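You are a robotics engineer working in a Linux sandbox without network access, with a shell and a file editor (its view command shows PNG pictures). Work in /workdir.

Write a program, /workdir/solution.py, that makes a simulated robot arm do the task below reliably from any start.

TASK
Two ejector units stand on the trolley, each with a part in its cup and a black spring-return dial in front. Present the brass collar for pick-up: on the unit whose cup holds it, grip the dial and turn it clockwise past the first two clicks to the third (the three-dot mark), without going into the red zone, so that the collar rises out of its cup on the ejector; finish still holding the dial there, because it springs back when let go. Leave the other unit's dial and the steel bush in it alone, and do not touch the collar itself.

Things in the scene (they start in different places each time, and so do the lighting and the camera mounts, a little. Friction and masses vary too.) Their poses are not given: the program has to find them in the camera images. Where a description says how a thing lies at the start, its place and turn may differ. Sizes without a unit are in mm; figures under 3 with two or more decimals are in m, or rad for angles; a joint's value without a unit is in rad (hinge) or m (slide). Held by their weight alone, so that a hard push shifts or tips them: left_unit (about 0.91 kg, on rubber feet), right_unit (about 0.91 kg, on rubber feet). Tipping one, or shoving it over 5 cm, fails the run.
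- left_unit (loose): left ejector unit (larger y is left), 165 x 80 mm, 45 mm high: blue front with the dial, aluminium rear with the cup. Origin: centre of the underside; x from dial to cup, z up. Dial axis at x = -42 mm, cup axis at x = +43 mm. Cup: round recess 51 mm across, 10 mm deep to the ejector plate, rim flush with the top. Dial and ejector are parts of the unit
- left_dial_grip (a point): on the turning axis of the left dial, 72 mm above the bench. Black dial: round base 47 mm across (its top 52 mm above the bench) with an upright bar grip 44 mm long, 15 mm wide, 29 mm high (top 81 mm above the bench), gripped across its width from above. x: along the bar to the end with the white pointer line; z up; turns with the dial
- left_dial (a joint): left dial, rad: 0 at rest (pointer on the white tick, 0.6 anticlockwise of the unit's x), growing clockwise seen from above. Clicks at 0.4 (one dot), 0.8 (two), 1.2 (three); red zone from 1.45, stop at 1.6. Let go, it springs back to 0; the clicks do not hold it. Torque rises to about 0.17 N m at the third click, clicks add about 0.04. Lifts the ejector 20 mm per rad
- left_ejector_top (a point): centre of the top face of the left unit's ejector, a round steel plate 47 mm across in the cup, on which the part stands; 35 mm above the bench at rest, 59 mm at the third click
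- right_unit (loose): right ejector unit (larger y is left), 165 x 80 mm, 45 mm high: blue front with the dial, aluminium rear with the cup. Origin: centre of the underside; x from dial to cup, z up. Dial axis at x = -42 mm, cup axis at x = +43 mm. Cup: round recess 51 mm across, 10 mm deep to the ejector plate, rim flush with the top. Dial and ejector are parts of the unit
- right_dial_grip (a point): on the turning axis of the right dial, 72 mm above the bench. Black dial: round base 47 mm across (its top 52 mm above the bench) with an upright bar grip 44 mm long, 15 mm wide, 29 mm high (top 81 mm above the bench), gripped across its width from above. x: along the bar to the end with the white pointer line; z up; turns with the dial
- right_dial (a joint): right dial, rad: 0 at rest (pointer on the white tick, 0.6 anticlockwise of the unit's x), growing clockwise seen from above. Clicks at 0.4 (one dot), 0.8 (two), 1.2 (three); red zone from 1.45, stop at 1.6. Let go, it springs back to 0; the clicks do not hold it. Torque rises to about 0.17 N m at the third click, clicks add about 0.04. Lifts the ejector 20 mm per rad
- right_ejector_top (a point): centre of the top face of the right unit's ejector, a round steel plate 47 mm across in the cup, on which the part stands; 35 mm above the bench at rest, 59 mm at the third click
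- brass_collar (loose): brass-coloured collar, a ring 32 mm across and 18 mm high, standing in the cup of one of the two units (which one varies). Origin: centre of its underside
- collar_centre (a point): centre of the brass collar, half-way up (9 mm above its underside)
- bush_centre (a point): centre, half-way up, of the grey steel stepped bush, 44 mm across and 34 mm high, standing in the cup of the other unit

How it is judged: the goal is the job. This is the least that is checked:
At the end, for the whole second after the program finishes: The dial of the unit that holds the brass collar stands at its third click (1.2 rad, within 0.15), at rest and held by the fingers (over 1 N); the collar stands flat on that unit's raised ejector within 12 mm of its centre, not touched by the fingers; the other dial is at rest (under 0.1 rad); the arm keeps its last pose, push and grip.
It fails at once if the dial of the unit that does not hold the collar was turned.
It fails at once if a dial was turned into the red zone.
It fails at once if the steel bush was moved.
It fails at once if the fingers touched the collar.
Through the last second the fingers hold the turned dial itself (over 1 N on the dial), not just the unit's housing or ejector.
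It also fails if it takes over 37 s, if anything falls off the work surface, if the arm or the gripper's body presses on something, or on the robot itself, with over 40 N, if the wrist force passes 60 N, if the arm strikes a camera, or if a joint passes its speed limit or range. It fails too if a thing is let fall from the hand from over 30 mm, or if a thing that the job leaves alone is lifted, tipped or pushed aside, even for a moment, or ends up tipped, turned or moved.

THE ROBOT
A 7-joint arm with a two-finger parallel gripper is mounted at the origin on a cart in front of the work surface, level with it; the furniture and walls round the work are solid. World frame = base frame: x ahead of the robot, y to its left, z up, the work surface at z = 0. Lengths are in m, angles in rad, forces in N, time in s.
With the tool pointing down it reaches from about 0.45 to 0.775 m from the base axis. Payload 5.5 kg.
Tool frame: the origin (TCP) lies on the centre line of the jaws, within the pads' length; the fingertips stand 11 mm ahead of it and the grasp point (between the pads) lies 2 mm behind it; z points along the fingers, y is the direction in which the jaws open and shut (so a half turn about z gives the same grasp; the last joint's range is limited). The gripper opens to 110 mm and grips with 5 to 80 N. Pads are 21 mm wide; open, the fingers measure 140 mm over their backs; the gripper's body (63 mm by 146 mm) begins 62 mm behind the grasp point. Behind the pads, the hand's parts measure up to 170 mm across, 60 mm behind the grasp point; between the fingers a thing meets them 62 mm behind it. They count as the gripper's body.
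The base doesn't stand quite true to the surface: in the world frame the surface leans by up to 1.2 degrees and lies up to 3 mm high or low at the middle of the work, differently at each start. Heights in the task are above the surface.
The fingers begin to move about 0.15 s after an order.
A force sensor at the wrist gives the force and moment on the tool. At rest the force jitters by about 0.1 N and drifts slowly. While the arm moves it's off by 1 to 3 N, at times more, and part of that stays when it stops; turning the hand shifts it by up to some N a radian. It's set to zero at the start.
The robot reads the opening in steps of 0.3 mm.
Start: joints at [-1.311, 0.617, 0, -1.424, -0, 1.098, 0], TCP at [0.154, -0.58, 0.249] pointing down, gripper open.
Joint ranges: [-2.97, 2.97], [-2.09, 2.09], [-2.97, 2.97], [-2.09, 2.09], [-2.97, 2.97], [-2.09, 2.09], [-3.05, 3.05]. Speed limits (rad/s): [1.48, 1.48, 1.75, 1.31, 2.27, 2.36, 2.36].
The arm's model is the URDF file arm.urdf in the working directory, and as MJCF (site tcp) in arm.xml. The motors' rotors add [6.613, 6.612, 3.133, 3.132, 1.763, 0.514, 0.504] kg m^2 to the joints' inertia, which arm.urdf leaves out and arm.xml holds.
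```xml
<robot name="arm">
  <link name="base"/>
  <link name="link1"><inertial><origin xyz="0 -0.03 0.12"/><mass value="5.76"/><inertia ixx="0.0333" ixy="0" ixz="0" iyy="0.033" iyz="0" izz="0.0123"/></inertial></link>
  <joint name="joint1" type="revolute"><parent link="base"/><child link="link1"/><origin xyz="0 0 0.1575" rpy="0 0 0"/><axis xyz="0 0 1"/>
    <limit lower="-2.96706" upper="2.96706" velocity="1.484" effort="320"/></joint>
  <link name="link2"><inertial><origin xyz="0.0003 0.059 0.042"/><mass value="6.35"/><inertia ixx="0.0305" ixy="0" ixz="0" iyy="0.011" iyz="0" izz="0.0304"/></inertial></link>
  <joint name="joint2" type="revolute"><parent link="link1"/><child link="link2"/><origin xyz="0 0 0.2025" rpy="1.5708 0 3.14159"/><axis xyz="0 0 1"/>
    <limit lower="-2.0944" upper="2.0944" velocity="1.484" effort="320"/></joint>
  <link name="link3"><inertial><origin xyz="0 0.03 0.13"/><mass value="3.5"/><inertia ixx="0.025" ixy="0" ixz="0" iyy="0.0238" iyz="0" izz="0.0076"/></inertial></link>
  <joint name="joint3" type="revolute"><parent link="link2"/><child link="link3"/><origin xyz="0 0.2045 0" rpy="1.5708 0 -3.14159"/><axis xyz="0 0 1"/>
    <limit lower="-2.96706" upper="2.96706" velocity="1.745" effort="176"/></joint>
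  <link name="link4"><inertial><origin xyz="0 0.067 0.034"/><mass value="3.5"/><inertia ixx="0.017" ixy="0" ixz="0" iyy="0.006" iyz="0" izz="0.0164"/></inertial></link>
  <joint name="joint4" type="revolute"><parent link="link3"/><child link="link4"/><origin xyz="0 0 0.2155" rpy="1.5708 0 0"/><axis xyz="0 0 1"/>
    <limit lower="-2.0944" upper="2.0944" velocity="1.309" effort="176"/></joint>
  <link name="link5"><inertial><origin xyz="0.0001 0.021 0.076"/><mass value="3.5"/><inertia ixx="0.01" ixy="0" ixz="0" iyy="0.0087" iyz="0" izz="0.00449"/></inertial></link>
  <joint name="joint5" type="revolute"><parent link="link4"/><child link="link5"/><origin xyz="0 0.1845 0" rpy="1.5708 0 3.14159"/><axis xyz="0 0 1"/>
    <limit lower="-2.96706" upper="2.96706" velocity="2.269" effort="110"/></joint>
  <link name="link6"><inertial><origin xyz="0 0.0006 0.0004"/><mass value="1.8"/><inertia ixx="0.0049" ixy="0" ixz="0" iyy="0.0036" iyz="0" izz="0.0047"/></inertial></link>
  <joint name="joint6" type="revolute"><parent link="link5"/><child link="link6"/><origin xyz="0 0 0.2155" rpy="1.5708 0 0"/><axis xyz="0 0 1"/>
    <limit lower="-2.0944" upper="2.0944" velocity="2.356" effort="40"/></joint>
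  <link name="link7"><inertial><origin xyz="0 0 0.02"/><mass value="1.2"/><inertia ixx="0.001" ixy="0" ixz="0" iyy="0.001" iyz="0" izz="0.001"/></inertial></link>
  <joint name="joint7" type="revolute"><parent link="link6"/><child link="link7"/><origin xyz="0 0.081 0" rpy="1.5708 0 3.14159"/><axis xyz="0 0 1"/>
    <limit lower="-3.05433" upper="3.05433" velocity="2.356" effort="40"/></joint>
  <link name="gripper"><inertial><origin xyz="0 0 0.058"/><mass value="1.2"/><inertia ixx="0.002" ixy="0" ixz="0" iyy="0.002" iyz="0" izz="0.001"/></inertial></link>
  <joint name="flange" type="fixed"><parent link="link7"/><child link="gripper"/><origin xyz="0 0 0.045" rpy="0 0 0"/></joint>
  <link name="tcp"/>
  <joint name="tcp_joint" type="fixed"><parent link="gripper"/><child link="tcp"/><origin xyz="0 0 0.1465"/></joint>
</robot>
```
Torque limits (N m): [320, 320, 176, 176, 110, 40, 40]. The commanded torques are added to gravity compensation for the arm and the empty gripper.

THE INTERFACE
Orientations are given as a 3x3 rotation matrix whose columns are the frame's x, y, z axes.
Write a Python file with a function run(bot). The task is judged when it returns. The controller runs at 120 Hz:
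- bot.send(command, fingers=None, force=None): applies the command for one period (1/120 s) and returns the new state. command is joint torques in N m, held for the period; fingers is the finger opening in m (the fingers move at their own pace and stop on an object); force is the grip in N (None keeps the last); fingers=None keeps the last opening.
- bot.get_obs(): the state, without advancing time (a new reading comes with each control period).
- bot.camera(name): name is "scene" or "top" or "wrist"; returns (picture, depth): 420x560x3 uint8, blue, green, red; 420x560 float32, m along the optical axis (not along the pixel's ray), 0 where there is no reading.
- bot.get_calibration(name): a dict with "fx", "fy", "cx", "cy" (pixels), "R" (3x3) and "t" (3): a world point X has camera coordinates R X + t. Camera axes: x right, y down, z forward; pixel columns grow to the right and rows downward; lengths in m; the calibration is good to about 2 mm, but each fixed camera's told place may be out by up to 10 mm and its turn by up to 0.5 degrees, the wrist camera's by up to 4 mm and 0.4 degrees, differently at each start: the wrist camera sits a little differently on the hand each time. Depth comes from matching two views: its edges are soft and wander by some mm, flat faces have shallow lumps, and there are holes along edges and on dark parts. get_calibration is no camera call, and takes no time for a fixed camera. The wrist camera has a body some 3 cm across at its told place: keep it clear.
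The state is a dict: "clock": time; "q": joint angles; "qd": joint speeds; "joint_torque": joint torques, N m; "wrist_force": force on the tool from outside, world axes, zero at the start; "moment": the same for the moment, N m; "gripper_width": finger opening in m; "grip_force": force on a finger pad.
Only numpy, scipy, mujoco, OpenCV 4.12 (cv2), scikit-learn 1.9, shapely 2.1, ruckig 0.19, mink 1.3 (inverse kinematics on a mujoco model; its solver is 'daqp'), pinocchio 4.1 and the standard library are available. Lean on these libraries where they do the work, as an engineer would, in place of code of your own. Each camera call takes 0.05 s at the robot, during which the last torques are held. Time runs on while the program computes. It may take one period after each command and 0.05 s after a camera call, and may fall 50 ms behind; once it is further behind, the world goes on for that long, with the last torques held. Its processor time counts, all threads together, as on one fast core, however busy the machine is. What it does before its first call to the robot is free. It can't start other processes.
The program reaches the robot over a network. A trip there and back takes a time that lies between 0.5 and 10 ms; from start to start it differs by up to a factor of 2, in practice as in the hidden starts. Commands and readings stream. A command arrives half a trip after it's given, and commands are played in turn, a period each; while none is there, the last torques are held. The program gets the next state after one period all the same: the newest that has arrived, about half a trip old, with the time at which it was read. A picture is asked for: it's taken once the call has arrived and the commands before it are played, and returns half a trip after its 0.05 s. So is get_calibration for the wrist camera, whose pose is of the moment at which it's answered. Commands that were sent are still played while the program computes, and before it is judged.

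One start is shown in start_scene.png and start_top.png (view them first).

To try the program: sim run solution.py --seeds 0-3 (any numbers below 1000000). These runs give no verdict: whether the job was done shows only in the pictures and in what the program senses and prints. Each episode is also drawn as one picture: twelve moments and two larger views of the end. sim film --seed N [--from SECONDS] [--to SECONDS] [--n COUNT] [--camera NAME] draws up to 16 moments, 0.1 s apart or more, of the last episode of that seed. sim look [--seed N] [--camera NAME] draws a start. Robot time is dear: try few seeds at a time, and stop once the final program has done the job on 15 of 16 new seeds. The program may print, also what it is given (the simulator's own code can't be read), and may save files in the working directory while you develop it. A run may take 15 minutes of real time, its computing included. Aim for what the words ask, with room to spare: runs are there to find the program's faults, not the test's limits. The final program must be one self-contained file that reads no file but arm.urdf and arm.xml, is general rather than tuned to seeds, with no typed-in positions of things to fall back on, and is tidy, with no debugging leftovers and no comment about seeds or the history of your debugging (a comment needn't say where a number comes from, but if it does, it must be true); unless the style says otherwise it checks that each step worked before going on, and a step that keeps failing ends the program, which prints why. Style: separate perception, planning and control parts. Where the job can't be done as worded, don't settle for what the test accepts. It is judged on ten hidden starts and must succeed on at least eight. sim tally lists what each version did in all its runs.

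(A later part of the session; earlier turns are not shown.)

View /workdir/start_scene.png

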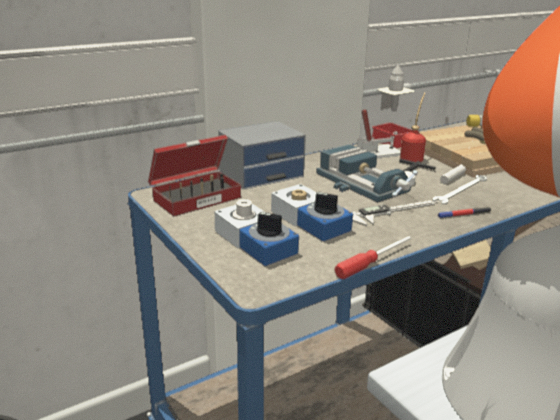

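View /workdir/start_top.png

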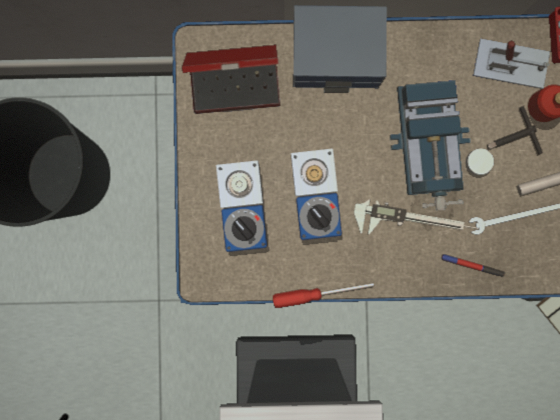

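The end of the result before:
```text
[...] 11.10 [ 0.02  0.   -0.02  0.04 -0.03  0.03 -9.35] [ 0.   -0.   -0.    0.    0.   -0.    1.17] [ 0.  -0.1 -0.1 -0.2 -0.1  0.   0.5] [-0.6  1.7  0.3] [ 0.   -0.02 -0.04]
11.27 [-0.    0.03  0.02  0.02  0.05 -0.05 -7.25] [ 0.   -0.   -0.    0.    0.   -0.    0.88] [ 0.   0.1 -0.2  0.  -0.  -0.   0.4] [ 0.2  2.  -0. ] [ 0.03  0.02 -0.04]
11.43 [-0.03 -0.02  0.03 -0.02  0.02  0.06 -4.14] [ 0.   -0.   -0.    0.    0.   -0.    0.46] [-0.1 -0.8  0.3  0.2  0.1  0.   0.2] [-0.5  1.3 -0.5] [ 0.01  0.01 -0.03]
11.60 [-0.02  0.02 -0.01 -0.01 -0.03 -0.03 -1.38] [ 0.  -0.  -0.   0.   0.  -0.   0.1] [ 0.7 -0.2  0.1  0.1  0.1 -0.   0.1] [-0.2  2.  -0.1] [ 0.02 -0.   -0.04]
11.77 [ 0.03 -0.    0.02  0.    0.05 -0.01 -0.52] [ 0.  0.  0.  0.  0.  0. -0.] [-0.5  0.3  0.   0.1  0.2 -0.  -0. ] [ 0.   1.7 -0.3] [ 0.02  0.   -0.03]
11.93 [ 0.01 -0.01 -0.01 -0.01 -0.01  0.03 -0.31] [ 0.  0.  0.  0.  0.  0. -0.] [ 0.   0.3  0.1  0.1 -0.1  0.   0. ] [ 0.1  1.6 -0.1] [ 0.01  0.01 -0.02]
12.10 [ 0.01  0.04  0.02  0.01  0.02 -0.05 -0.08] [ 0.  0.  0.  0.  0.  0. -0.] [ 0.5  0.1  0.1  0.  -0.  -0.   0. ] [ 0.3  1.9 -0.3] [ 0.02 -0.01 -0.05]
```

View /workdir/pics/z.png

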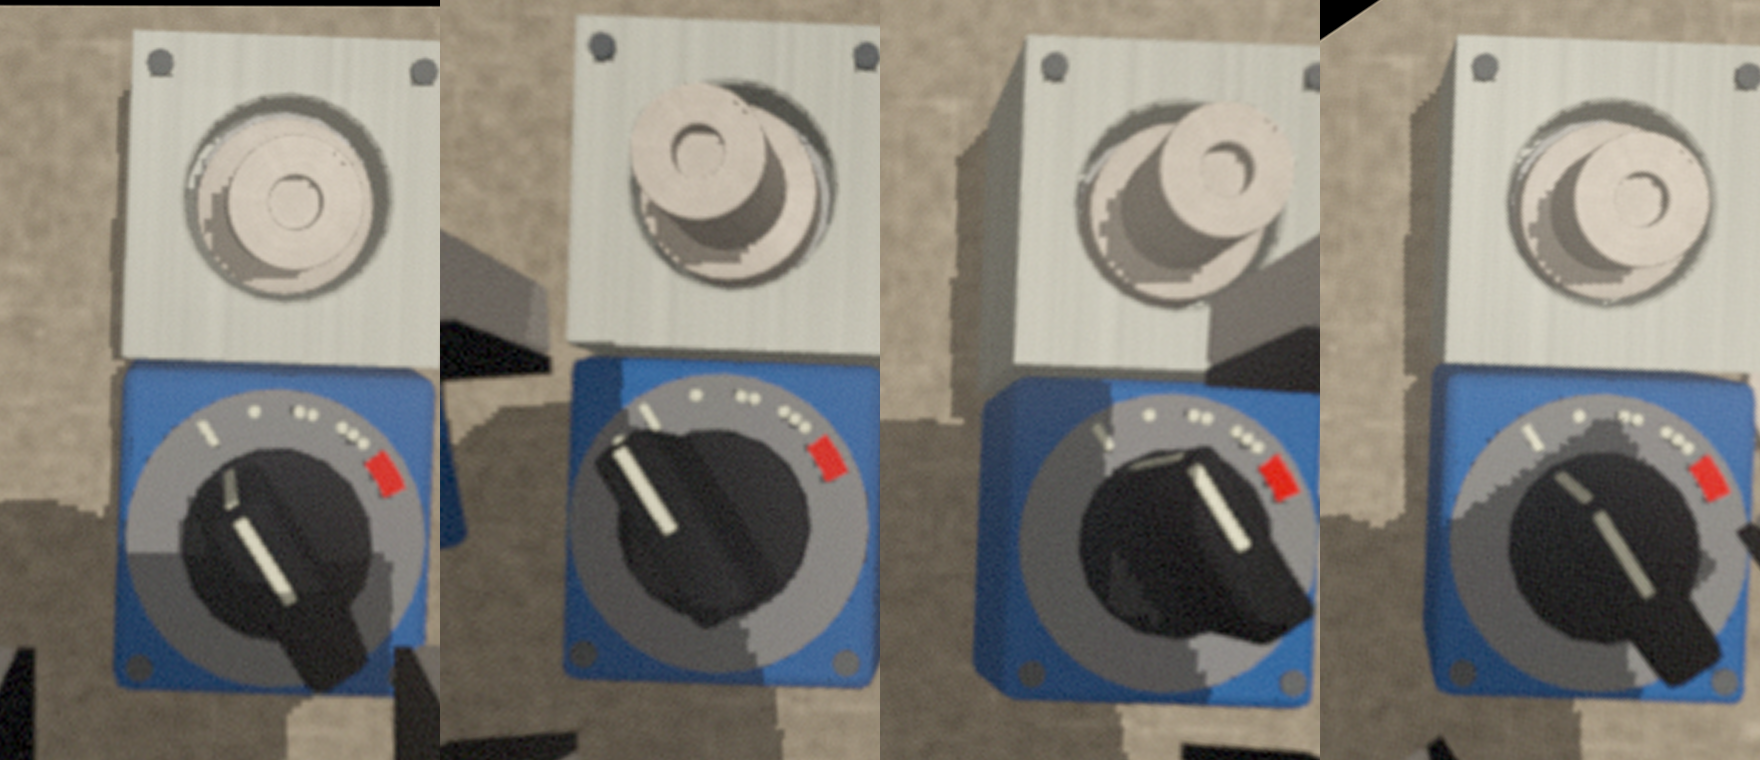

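```bash
cd /workdir; cat > solution.py <<'E'
"""Present the brass collar: turn its unit's dial to the third click and hold it there.

The top camera finds the units. The wrist camera confirms which one holds the collar and
locates its dial from several hand yaws, which cancels the error of the camera's mount. The
arm grips the bar, goes soft so that it cannot drag the unit, and turns its last joint. The
pointer and the height of the collar then confirm the result.

Yaws are anticlockwise from world x; dial angles are clockwise from the rest position.
"""
from collections import deque
from dataclasses import dataclass

import cv2
import mink
import mujoco
import numpy as np
from ruckig import InputParameter, Ruckig, Synchronization, Trajectory
from scipy.optimize import least_squares

# Geometry of a unit. Heights are above its top face, except UNIT_HEIGHT.
UNIT_HEIGHT = 0.045
DIAL_TO_CUP = 0.085
DIAL_BASE_RADIUS = 0.0235
BAR_WIDTH = 0.015
BAR_TOP = 0.036
COLLAR_TOP_AT_REST = 0.008
BUSH_TOP_AT_REST = 0.024
LIFT_PER_RAD = 0.020
REST_YAW = 0.6              # of the pointer, from the unit's x axis
THIRD_CLICK = 1.2
SCALE_RADIUS = 0.037        # grey disc round the dial, measured in wrist pictures
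RED_MARK_YAW = -1.0         # middle of the red mark, from the unit's x axis, measured likewise


class StepFailed(Exception):
    """A step did not give the result that the next one needs."""


def wrap(angle):
    return (angle + np.pi) % (2 * np.pi) - np.pi


def rotation_2d(yaw):
    return np.array([[np.cos(yaw), -np.sin(yaw)], [np.sin(yaw), np.cos(yaw)]])


def direction(yaw):
    return np.stack([np.cos(yaw), np.sin(yaw)], axis=-1)


# ------------------------------------------------------------------------------ perception

@dataclass
class Unit:
    """Pose of an ejector unit."""
    dial: np.ndarray        # where the dial's axis meets the top face
    slope: np.ndarray       # dz/dx and dz/dy of the top face
    yaw: float

    @property
    def normal(self):
        normal = np.append(-self.slope, 1.0)
        return normal / np.linalg.norm(normal)

    def point(self, offset, height=0.0):
        """World points at xy offsets (world axes) from the dial, above the top face."""
        offset = np.asarray(offset, float)
        on_face = np.concatenate([offset, (offset @ self.slope)[..., None]], axis=-1)
        return self.dial + on_face + height * self.normal

    def local(self, points):
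        """World points as (along, across, height) from the dial."""
        relative = points - self.dial
        return np.column_stack([relative[:, :2] @ rotation_2d(self.yaw), relative @ self.normal])


class View:
    """A colour and depth picture with the calibration that goes with it."""

    def __init__(self, picture, depth, calibration):
        self.picture = picture.astype(np.float32)
        self.depth = depth
        self.R, self.t = np.asarray(calibration["R"]), np.asarray(calibration["t"])
        self.focal = np.array([calibration["fx"], calibration["fy"]])
        self.centre = np.array([calibration["cx"], calibration["cy"]])
        self.position = -self.R.T @ self.t

    def rays(self, pixels):
        """World rays through pixels, scaled to unit depth."""
        return np.column_stack([(pixels - self.centre) / self.focal, np.ones(len(pixels))]) @ self.R

    def colours(self, points):
        """Colours seen at a 2-D grid of world points; black outside the picture."""
        in_camera = points @ self.R.T + self.t
        pixels = in_camera[..., :2] / in_camera[..., 2:] * self.focal + self.centre
        return cv2.remap(self.picture, pixels.astype(np.float32), None, cv2.INTER_LINEAR)

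    def cloud(self, around, radius):
        """World points and their colours, from the part of the picture that shows a ball."""
        in_camera = self.R @ around + self.t
        middle = in_camera[:2] / in_camera[2] * self.focal + self.centre
        reach = radius / in_camera[2] * self.focal
        size = self.depth.shape[::-1]
        low = np.clip(middle - reach, 0, size).astype(int)
        high = np.clip(middle + reach, 0, size).astype(int)
        stride = max(1, int(reach[0] / 50))
        rows, cols = np.mgrid[low[1]:high[1]:stride, low[0]:high[0]:stride]
        valid = self.depth[rows, cols] > 0
        rows, cols = rows[valid], cols[valid]
        rays = self.rays(np.column_stack([cols, rows]))
        return self.position + rays * self.depth[rows, cols][:, None], self.picture[rows, cols]


def blueness(bgr):
    return (bgr[..., 0] - bgr[..., 2]) / (bgr[..., 0] + bgr[..., 2] + 10)


def redness(bgr):
    return (bgr[..., 2] - bgr[..., 1]) / (bgr[..., 2] + bgr[..., 1] + 10)


def locate_scale(view, guess):
    """Refine a unit's pose: the rim of the grey scale gives the axis, its red mark the yaw."""
    spokes = direction(np.linspace(-np.pi, np.pi, 120, endpoint=False))
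    radii = np.arange(0.020, 0.056, 0.0004)
    blue = blueness(view.colours(guess.point(spokes[:, None] * radii[:, None])))
    level = (np.percentile(blue[:, radii < SCALE_RADIUS], 50) + np.percentile(blue, 95)) / 2
    first = np.argmax(blue > level, axis=1)
    found = np.flatnonzero(first > 0)
    if len(found) < 24:
        raise StepFailed("the rim of the dial's scale is not visible")
    inside, outside = blue[found, first[found] - 1], blue[found, first[found]]
    edge = radii[first[found]] - (outside - level) / (outside - inside) * (radii[1] - radii[0])
    rim = spokes[found] * edge[:, None]

    def misfit(centre):
        return np.linalg.norm(rim - centre, axis=1) - SCALE_RADIUS

    centre = np.zeros(2)
    for loss, scale in (("soft_l1", 0.001), ("cauchy", 0.0004)):
        centre = least_squares(misfit, centre, loss=loss, f_scale=scale, x_scale=0.001).x
    if np.sum(np.abs(misfit(centre)) < 0.0015) < 24:
        raise StepFailed("the rim of the dial's scale does not fit a circle of its size")

    bearings = direction(np.linspace(-np.pi, np.pi, 480, endpoint=False))
    band = bearings[:, None] * np.linspace(0.029, 0.034, 5)[:, None]
    red = np.clip(redness(view.colours(guess.point(centre + band))) - 0.2, 0, 0.15).sum(axis=1)
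    mean = red @ bearings
    if np.count_nonzero(red) < 8 or np.linalg.norm(mean) < 0.95 * red.sum():
        raise StepFailed("the red mark on the dial's scale is not visible")
    return Unit(guess.point(centre), guess.slope, wrap(np.arctan2(mean[1], mean[0]) - RED_MARK_YAW))


def locate_top_face(view, guess):
    """Refine a unit's height and slope with a plane through the depth points of its top."""
    points, _ = view.cloud(guess.point(direction(guess.yaw) * DIAL_TO_CUP / 2), 0.11)
    along, across, height = guess.local(points).T
    on_top = ((np.abs(across) < 0.036) & (along > -0.036) & (along < DIAL_TO_CUP + 0.036)
              & (np.hypot(along, across) > 0.028) & (np.hypot(along - DIAL_TO_CUP, across) > 0.030)
              & (np.abs(height) < 0.02))
    if on_top.sum() < 200:
        raise StepFailed("too little depth on the unit's top face")
    points = points[on_top]
    design = np.column_stack([points[:, :2] - guess.dial[:2], np.ones(len(points))])
    plane = np.array([0.0, 0.0, np.median(points[:, 2])])
    for band in (0.004, 0.002, 0.0012):
        near = np.abs(design @ plane - points[:, 2]) < band
        plane = np.linalg.lstsq(design[near], points[near, 2], rcond=None)[0]
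    if near.mean() < 0.4 or np.linalg.norm(plane[:2]) > 0.06:
        raise StepFailed("the unit's top face is not flat and level in the depth picture")
    return Unit(np.append(guess.dial[:2], plane[2]), plane[:2], guess.yaw)


def locate_unit(view, guess):
    """Pose of a unit from a close view and a guess that is good to about 2 cm."""
    unit = locate_scale(view, locate_top_face(view, guess))
    return locate_scale(view, locate_top_face(view, unit))


@dataclass
class Part:
    """What stands in a cup."""
    brass_share: float      # of the cup's area
    top: float              # above the unit's top face

    @property
    def is_resting_collar(self):
        return self.brass_share > 0.15 and self.top < (COLLAR_TOP_AT_REST + BUSH_TOP_AT_REST) / 2


def inspect_cup(view, unit):
    """Colour and height of the part in a cup, both relative to the aluminium round it."""
    points, colours = view.cloud(unit.point(direction(unit.yaw) * DIAL_TO_CUP, 0.01), 0.055)
    along, across, height = unit.local(points).T
    radius = np.hypot(along - DIAL_TO_CUP, across)
    in_cup = (radius < 0.022) & (np.abs(height) < 0.05)
    plate = (radius > 0.029) & (radius < 0.037) & (np.abs(height) < 0.025)
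    if min(in_cup.sum(), plate.sum()) < 50:
        raise StepFailed("the unit's cup is not visible")
    tint = blueness(colours[in_cup]) - np.median(blueness(colours[plate]))
    return Part(np.mean(tint < -0.17), np.percentile(height[in_cup], 85) - np.median(height[plate]))


def read_pointer(view, unit, expected_yaw):
    """Yaw of the white line on the dial's bar, which must be near the expected yaw."""
    along = np.linspace(0.004, 0.018, 29)
    across = np.linspace(-0.0055, 0.0055, 45)
    grid = np.stack(np.meshgrid(along, across, indexing="ij"), axis=-1)
    grey = view.colours(unit.point(grid @ rotation_2d(expected_yaw).T, BAR_TOP)).mean(axis=2)
    dark, bright = grey.min(axis=1, keepdims=True), grey.max(axis=1, keepdims=True)
    line = np.clip((grey - dark) / (bright - dark + 1e-6) - 0.3, 0, 0.4)
    clear = (bright > 1.5 * dark + 15).ravel() & (line[:, 0] == 0) & (line[:, -1] == 0)
    if clear.mean() < 0.6:
        raise StepFailed("the dial's pointer is not where it should be")
    middle = line[clear] @ across / line[clear].sum(axis=1)
    return expected_yaw + np.arctan(np.polyfit(along[clear], middle, 1)[0])


def dial_angle(unit, pointer_yaw):
    return wrap(unit.yaw + REST_YAW - pointer_yaw)


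def find_units(view):
    """Units in the overhead view (dark dials framed in blue), the most brass-coloured first."""
    metres_per_pixel = (view.position[2] - UNIT_HEIGHT) / view.focal[0]
    half = int(0.05 / metres_per_pixel) + 1
    radius = np.hypot(*np.mgrid[-half:half + 1, -half:half + 1]) * metres_per_pixel

    def ring_mean(image, inner, outer):
        ring = ((radius >= inner) & (radius < outer)).astype(np.float32)
        return cv2.filter2D(image.astype(np.float32), -1, ring / ring.sum())

    blue = blueness(view.picture) > 0.3
    dark = view.picture.max(axis=2) < 90
    score = ((ring_mean(blue, SCALE_RADIUS, 0.046) - ring_mean(blue, 0, SCALE_RADIUS))
             * ring_mean(dark, 0, DIAL_BASE_RADIUS))
    found = []
    for _ in range(6):
        _, best, _, pixel = cv2.minMaxLoc(score)
        if best < 0.05 or len(found) == 2:
            break
        cv2.circle(score, pixel, half, 0.0, -1)
        ray = view.rays(np.array([pixel]))[0]
        dial = view.position + ray * (UNIT_HEIGHT - view.position[2]) / ray[2]
        try:
            unit = locate_scale(view, Unit(dial, np.zeros(2), 0.0))
            found.append((inspect_cup(view, unit).brass_share, unit))
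        except StepFailed:
            continue
    if not found:
        raise StepFailed("no ejector unit in the top view")
    return [unit for _, unit in sorted(found, key=lambda entry: -entry[0])]


def fuse_sightings(hand_yaws, sightings):
    """One pose from sightings at several hand yaws, less the error that turns with the hand."""
    design = np.vstack([np.hstack([np.eye(2), rotation_2d(yaw)]) for yaw in hand_yaws])

    def fixed_part(vectors):
        measured = np.concatenate(vectors)
        solution = np.linalg.lstsq(design, measured, rcond=None)[0]
        return solution[:2], np.abs(design @ solution - measured).max()

    axis, misfit = fixed_part([unit.dial[:2] for unit in sightings])
    slope, _ = fixed_part([unit.slope for unit in sightings])
    if misfit > 0.0015:
        raise StepFailed(f"the views of the dial disagree by {misfit * 1000:.1f} mm")
    height = np.mean([unit.dial[2] for unit in sightings])
    heading = np.sum([direction(unit.yaw) for unit in sightings], axis=0)
    return Unit(np.append(axis, height), slope, np.arctan2(heading[1], heading[0]))


# -------------------------------------------------------------------------------- planning

PERIOD = 1 / 120
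SPEED_LIMITS = np.array([1.48, 1.48, 1.75, 1.31, 2.27, 2.36, 2.36])
ACCELERATIONS = np.array([2.5, 2.5, 2.5, 2.5, 4.0, 4.0, 6.0])
TRANSIT_HEIGHT = 0.20       # TCP heights above the unit's top face
SURVEY_HEIGHT = 0.085
GRIP_HEIGHT = 0.026
SURVEY_YAWS = (-1.5, 0.0, 1.6, REST_YAW)    # from the unit's x axis; the last is the grip's


class Planner:
    """Joint targets for tool poses over a dial, and smooth paths between them."""

    def __init__(self, model):
        self.configuration = mink.Configuration(model)
        self.tool_task = mink.FrameTask("tcp", "site", position_cost=1.0, orientation_cost=1.0)
        self.elbow_task = mink.PostureTask(model, cost=np.array([0, 0, 0.1, 0, 0, 0, 0]))
        self.elbow_task.set_target(np.zeros(7))

    def over_dial(self, unit, height, yaw, start):
        """Joints that put the tool on the dial's axis with its camera side towards a yaw."""
        z_axis = -unit.normal
        y_axis = np.cross(z_axis, np.append(-direction(yaw), 0.0))
        y_axis /= np.linalg.norm(y_axis)
        rotation = mink.SO3.from_matrix(np.column_stack([np.cross(y_axis, z_axis), y_axis, z_axis]))
        position = unit.point(np.zeros(2), height)
        self.tool_task.set_target(mink.SE3.from_rotation_and_translation(rotation, position))
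        guess = start.copy()
        guess[0] = np.arctan2(position[1], position[0])
        guess[6] = np.clip(wrap(guess[0] - yaw), -2.9, 2.9)
        self.configuration.update(guess)
        for _ in range(60):
            step = mink.solve_ik(self.configuration, [self.tool_task, self.elbow_task], 1.0,
                                 "daqp", damping=1e-3)
            self.configuration.integrate_inplace(step, 1.0)
            if np.linalg.norm(self.tool_task.compute_error(self.configuration)) < 2e-5:
                return self.configuration.q.copy()
        raise StepFailed("the dial is out of reach")

    @staticmethod
    def path(start, goal, pace):
        """Positions, speeds and accelerations, a period apart, along a line in joint space."""
        request = InputParameter(7)
        request.current_position, request.target_position = start, goal
        request.max_velocity = pace * SPEED_LIMITS
        request.max_acceleration = min(1.0, 2 * pace) * ACCELERATIONS
        request.max_jerk = 5 * ACCELERATIONS
        request.synchronization = Synchronization.Phase
        trajectory = Trajectory(7)
        Ruckig(7).calculate(request, trajectory)
        for time in np.arange(0, trajectory.duration + PERIOD, PERIOD):
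            yield np.array(trajectory.at_time(min(time, trajectory.duration)))


# --------------------------------------------------------------------------------- control

STIFF = np.full(7, 16.0)                    # natural frequencies of the joint loops, rad/s
SOFT = np.array([7.0] * 6 + [16.0])         # yields to the unit everywhere but about the dial
DAMPING_RATIO = 0.8
INTEGRAL_RATE = 3.0


class Arm:
    """Computed-torque joint control, the gripper, and the cameras."""

    def __init__(self, bot, model):
        self.bot, self.model = bot, model
        self.data = mujoco.MjData(model)
        self.inertia = np.zeros((7, 7))
        self.state = bot.get_obs()
        self.target = np.array(self.state["q"])
        self.compliant = False
        self.bias = np.zeros(7)
        self.torques = deque([np.zeros(7)], maxlen=20)
        self.forces = deque([np.zeros(3)], maxlen=12)
        self.opening = self.grip = None

    @property
    def wrist_force(self):
        return np.mean(self.forces, axis=0)

    def _bias_torque(self, speed):
        self.data.qpos[:], self.data.qvel[:] = self.state["q"], speed
        mujoco.mj_forward(self.model, self.data)
        return self.data.qfrc_bias.copy()

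    def _send(self, torque):
        self.state = self.bot.send(torque, fingers=self.opening, force=self.grip)
        self.torques.append(torque)
        self.forces.append(self.state["wrist_force"])

    def _track(self, position, speed=0.0, acceleration=0.0):
        self.target = position
        coriolis = self._bias_torque(speed) - self._bias_torque(0.0)
        mujoco.mj_fullM(self.model, self.data, self.inertia)
        omega = SOFT if self.compliant else STIFF
        spring = self.inertia @ (omega ** 2 * (position - self.state["q"]))
        damper = self.inertia @ (2 * DAMPING_RATIO * omega * (speed - self.state["qd"]))
        if not self.compliant:
            self.bias += INTEGRAL_RATE * PERIOD * spring
        inertial = self.inertia @ np.broadcast_to(acceleration, 7)
        self._send(inertial + coriolis + spring + damper + self.bias)

    def hold(self, seconds):
        for _ in range(round(seconds / PERIOD)):
            self._track(self.target)

    def follow(self, path, force_limit=25.0, settle=0.35):
        """Run along a path; stop if the wrist force changes by more than the limit."""
        baseline = self.wrist_force
        for position, speed, acceleration in path:
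            self._track(position, speed, acceleration)
            if np.linalg.norm(self.wrist_force - baseline) > force_limit:
                self.target = np.array(self.state["q"])
                self.hold(settle)
                raise StepFailed("the hand met an unexpected force")
        self.hold(settle)

    def set_fingers(self, opening, grip=None):
        self.opening, self.grip = opening, grip

    def wait_for_fingers(self, timeout=2.0):
        """Hold still until the fingers have stopped; returns their opening."""
        self.hold(0.25)
        for _ in range(round(timeout / 0.15)):
            before = self.state["gripper_width"]
            self.hold(0.15)
            if abs(self.state["gripper_width"] - before) < 0.0005:
                break
        return self.state["gripper_width"]

    def look(self, camera):
        """Take a picture. The last torque stays on meanwhile, so it is a noise-free mean."""
        self._send(np.mean(self.torques, axis=0))
        view = View(*self.bot.camera(camera), self.bot.get_calibration(camera))
        self.state = self.bot.get_obs()
        return view


# ------------------------------------------------------------------------------------ task

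FULL_OPENING = 0.11
APPROACH_OPENING = 0.04
GRIP_FORCE = 40.0
GRIP_LEAD = 0.02            # dial angle at which to grip, so as not to press it on its rest stop
DIAL_TOLERANCE = 0.04
MAX_HAND_ANGLE = 1.36       # keeps the dial short of the red zone whatever the camera says
TIME_FOR_ATTEMPT = 17.0
TIME_LIMIT = 37.0


def retry(action, attempts):
    """Repeat an action until it works; the last failure is passed on."""
    for _ in range(attempts - 1):
        try:
            return action()
        except StepFailed as failure:
            print(f"trying again: {failure}")
    return action()


class Job:
    """The steps of the task, each with its check."""

    def __init__(self, bot):
        model = mujoco.MjModel.from_xml_path("arm.xml")
        self.planner = Planner(model)
        self.arm = Arm(bot, model)

    def move_over(self, unit, height, yaw, pace=0.65, **options):
        goal = self.planner.over_dial(unit, height, yaw, self.arm.target)
        self.arm.follow(self.planner.path(self.arm.target, goal, pace), **options)

    def observe(self, camera, interpret):
        """Interpret a picture, taking another if that fails."""
        def once():
            try:
                return interpret(self.arm.look(camera))
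            finally:
                self.arm.hold(0.1)
        return retry(once, 3)

    def find_collar_unit(self):
        """Visit the units, likeliest first, until the wrist camera confirms the collar."""
        for guess in self.observe("top", find_units):
            def inspect(view):
                unit = locate_unit(view, guess)
                return unit, inspect_cup(view, unit)

            self.move_over(guess, TRANSIT_HEIGHT, guess.yaw, settle=0.0)
            self.move_over(guess, SURVEY_HEIGHT + 0.02, guess.yaw)
            unit, part = self.observe("wrist", inspect)
            print(f"cup: {part.brass_share:.0%} brass, top {part.top * 1000:.1f} mm above the rim")
            if part.is_resting_collar:
                return unit
        raise StepFailed("no unit holds the brass collar")

    def survey(self, guess):
        """Locate the unit precisely, and check that the pointer is on the rest tick."""
        hand_yaws = guess.yaw + np.array(SURVEY_YAWS)
        sightings = []
        self.arm.set_fingers(FULL_OPENING)
        for yaw in hand_yaws:
            self.move_over(guess, SURVEY_HEIGHT, yaw, pace=0.75)
            sightings.append(self.observe("wrist", lambda view: locate_unit(view, guess)))
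        unit, seen = fuse_sightings(hand_yaws, sightings), sightings[-1]
        pointer = self.observe("wrist", lambda view: read_pointer(view, seen, seen.yaw + REST_YAW))
        angle = dial_angle(seen, pointer)
        print(f"dial at {np.round(unit.dial, 4)}, unit yaw {unit.yaw:.3f}, pointer at {angle:.3f}")
        if abs(angle) > 0.08:
            raise StepFailed("the dial's pointer is not on the rest tick")
        return unit

    def grip_dial(self, unit):
        yaw = unit.yaw + REST_YAW - GRIP_LEAD
        self.arm.set_fingers(APPROACH_OPENING)
        self.move_over(unit, SURVEY_HEIGHT - 0.025, yaw, settle=0.0)
        self.arm.wait_for_fingers()
        self.move_over(unit, GRIP_HEIGHT, yaw, pace=0.08, force_limit=10.0, settle=0.5)
        self.arm.compliant = True
        self.arm.set_fingers(0.0, GRIP_FORCE)
        self.arm.wait_for_fingers()
        self.check_grip()

    def check_grip(self):
        width, force = self.arm.state["gripper_width"], self.arm.state["grip_force"]
        if abs(width - BAR_WIDTH) > 0.003 or force < GRIP_FORCE / 2:
            raise StepFailed(f"the bar is not gripped ({width * 1000:.1f} mm, {force:.0f} N)")

    def turn_wrist(self, joint_angle):
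        """Turn the last joint alone: it shares the dial's axis, and grows clockwise too."""
        goal = np.append(self.arm.target[:6], joint_angle)
        self.arm.follow(self.planner.path(self.arm.target, goal, pace=0.25), force_limit=12.0)

    def turn_to_third_click(self, unit, wrist_at_rest):
        """Turn, read the dial, and trim until the pointer and the collar's height agree."""
        hand_angle = THIRD_CLICK

        def read(view):
            seen = locate_unit(view, unit)
            pointer = read_pointer(view, seen, unit.yaw + REST_YAW - hand_angle)
            return dial_angle(seen, pointer), inspect_cup(view, seen)

        for _ in range(3):
            self.turn_wrist(wrist_at_rest + hand_angle)
            self.check_grip()
            angle, part = self.observe("wrist", read)
            lift = part.top - COLLAR_TOP_AT_REST
            print(f"dial reads {angle:.3f} rad, collar raised {lift * 1000:.1f} mm")
            if abs(angle - THIRD_CLICK) < DIAL_TOLERANCE:
                if abs(lift - LIFT_PER_RAD * THIRD_CLICK) > 0.004:
                    raise StepFailed("the collar did not rise with the dial")
                return
            hand_angle = min(hand_angle + THIRD_CLICK - angle, MAX_HAND_ANGLE)
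        raise StepFailed("the dial does not settle at the third click")

    def back_off(self, unit):
        """Let go of the dial and rise clear of it."""
        self.arm.set_fingers(APPROACH_OPENING)
        self.arm.wait_for_fingers()
        self.arm.compliant = False
        self.move_over(unit, SURVEY_HEIGHT, unit.yaw + REST_YAW, pace=0.3)

    def attempt(self, guess):
        """Survey, grip and turn. A failure lowers the collar gently and frees the dial."""
        if self.arm.state["clock"] > TIME_LIMIT - TIME_FOR_ATTEMPT:
            raise StepFailed("no time left for another attempt")
        unit = self.survey(guess)
        wrist_at_grip = None
        try:
            self.grip_dial(unit)
            wrist_at_grip = self.arm.target[6]
            self.turn_to_third_click(unit, wrist_at_grip - GRIP_LEAD)
        except StepFailed:
            if wrist_at_grip is not None:
                self.turn_wrist(wrist_at_grip)
            self.back_off(unit)
            raise

    def perform(self):
        unit = self.find_collar_unit()
        retry(lambda: self.attempt(unit), 2)
        self.arm.hold(0.5)
        self.check_grip()


def run(bot):
    try:
        Job(bot).perform()
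    except StepFailed as failure:
        print(f"stopped: {failure}")
    else:
        print("holding the dial at the third click with the collar raised")
E
cat > devtail.py <<'E'


_run = run
def run(bot):
    import pickle, glob
    d={'log':[],'views':[]}
    class P:
        def send(s,t,fingers=None,force=None):
            o=bot.send(t,fingers=fingers,force=force); d['log'].append(dict(o,tau=t)); return o
        def get_obs(s): return bot.get_obs()
        def camera(s,n):
            s.l=bot.camera(n); return s.l
        def get_calibration(s,n):
            c=bot.get_calibration(n); d['views'].append((n,*s.l,c,bot.get_obs())); return c
    try: _run(P())
    finally:
        f='data/r_%02d.pkl'%len(glob.glob('data/r_*')); pickle.dump(d,open(f,'wb')); print(f)
E
cat > t1.py <<'E'
import pickle,time,numpy as np,cv2
from solution import *
np.set_printoptions(precision=4,suppress=True,linewidth=200)
d=pickle.load(open('data/p1_0.pkl','rb'))
t=time.time();v=View(*d['top']);us=find_units(v);print(time.time()-t)
for u in us:print(u,inspect_cup(v,u))
S=[]
for im,z,c,o,o2 in d['views']:
    t=time.time();v=View(im,z,c);u=locate_unit(v,us[1]);print(u,inspect_cup(v,u),time.time()-t);S.append(u)
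    try:print(dial_angle(u,read_pointer(v,u,u.yaw+.6)))
    except StepFailed as e:print(e)
print(fuse_sightings([0,-1.5,1.5,.6],S[1:]))
v=View(*d['views'][0][:3]);u=locate_unit(v,us[0]);print(u,inspect_cup(v,u))
p=Planner(mujoco.MjModel.from_xml_path('arm.xml'));q=d['log'][0]['q']
for h,y in((.2,0),(.085,-1.5),(.085,1.6),(.026,.6)):
    t=time.time();q=p.over_dial(u,h,y,q);print(q,time.time()-t)
E
OMP_NUM_THREADS=1 python t1.py
```

```text
0.2424297332763672
Unit(dial=array([0.4963, 0.0597, 0.045 ]), slope=array([0., 0.]), yaw=np.float64(0.16142918734672396)) Part(brass_share=np.float64(0.47961630695443647), top=np.float64(0.010503989059244632))
Unit(dial=array([ 0.4701, -0.0726,  0.045 ]), slope=array([0., 0.]), yaw=np.float64(-0.04952209835464316)) Part(brass_share=np.float64(0.0), top=np.float64(0.023640682950381096))
Unit(dial=array([ 0.4756, -0.0831,  0.0466]), slope=array([0.0068, 0.0017]), yaw=np.float64(-0.05000231651820064)) Part(brass_share=np.float64(0.0), top=np.float64(0.02494787740762465)) 0.028394222259521484
-0.01693558443844978
Unit(dial=array([ 0.4758, -0.0836,  0.0461]), slope=array([ 0.0072, -0.0001]), yaw=np.float64(-0.05278051135174522)) Part(brass_share=np.float64(0.0), top=np.float64(0.025015268366421706)) 0.028870582580566406
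-0.020079276076755637
Unit(dial=array([ 0.4791, -0.0851,  0.0462]), slope=array([ 0.0093, -0.0018]), yaw=np.float64(-0.02262041989550978)) Part(brass_share=np.float64(0.0), top=np.float64(0.024899361039132255)) 0.027608633041381836
0.014872073288786147
Unit(dial=array([ 0.4743, -0.0866,  0.0463]), slope=array([ 0.0053, -0.0062]), yaw=np.float64(-0.048583749079941896)) Part(brass_share=np.float64(0.0), top=np.float64(0.024752061194377367)) 0.032631635665893555
-0.0010193216763068058
Unit(dial=array([ 0.4745, -0.0844,  0.0462]), slope=array([ 0.0049, -0.0024]), yaw=np.float64(-0.05504488485540815)) Part(brass_share=np.float64(0.0), top=np.float64(0.02497230376880519)) 0.027789831161499023
-0.018601039256020968
Unit(dial=array([ 0.4767, -0.086 ,  0.0462]), slope=array([ 0.0079, -0.0036]), yaw=np.float64(-0.04475777410460644))
Unit(dial=array([0.5015, 0.0483, 0.0463]), slope=array([0.0072, 0.0045]), yaw=np.float64(0.19635435193758832)) Part(brass_share=np.float64(0.5726114649681529), top=np.float64(0.008752133061411359))
[ 0.0925  0.4162  0.     -1.7533  0.0046  0.9645  0.0899] 0.0021920204162597656
[ 0.0934  0.6044  0.     -1.8216  0.0058  0.7081  1.589 ] 0.0015475749969482422
[ 0.0934  0.6044  0.0001 -1.8215  0.0058  0.7081 -1.511 ] 0.0008819103240966797
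[ 0.0938  0.7201  0.     -1.8253  0.0068  0.5886 -0.5118] 0.0011963844299316406
```

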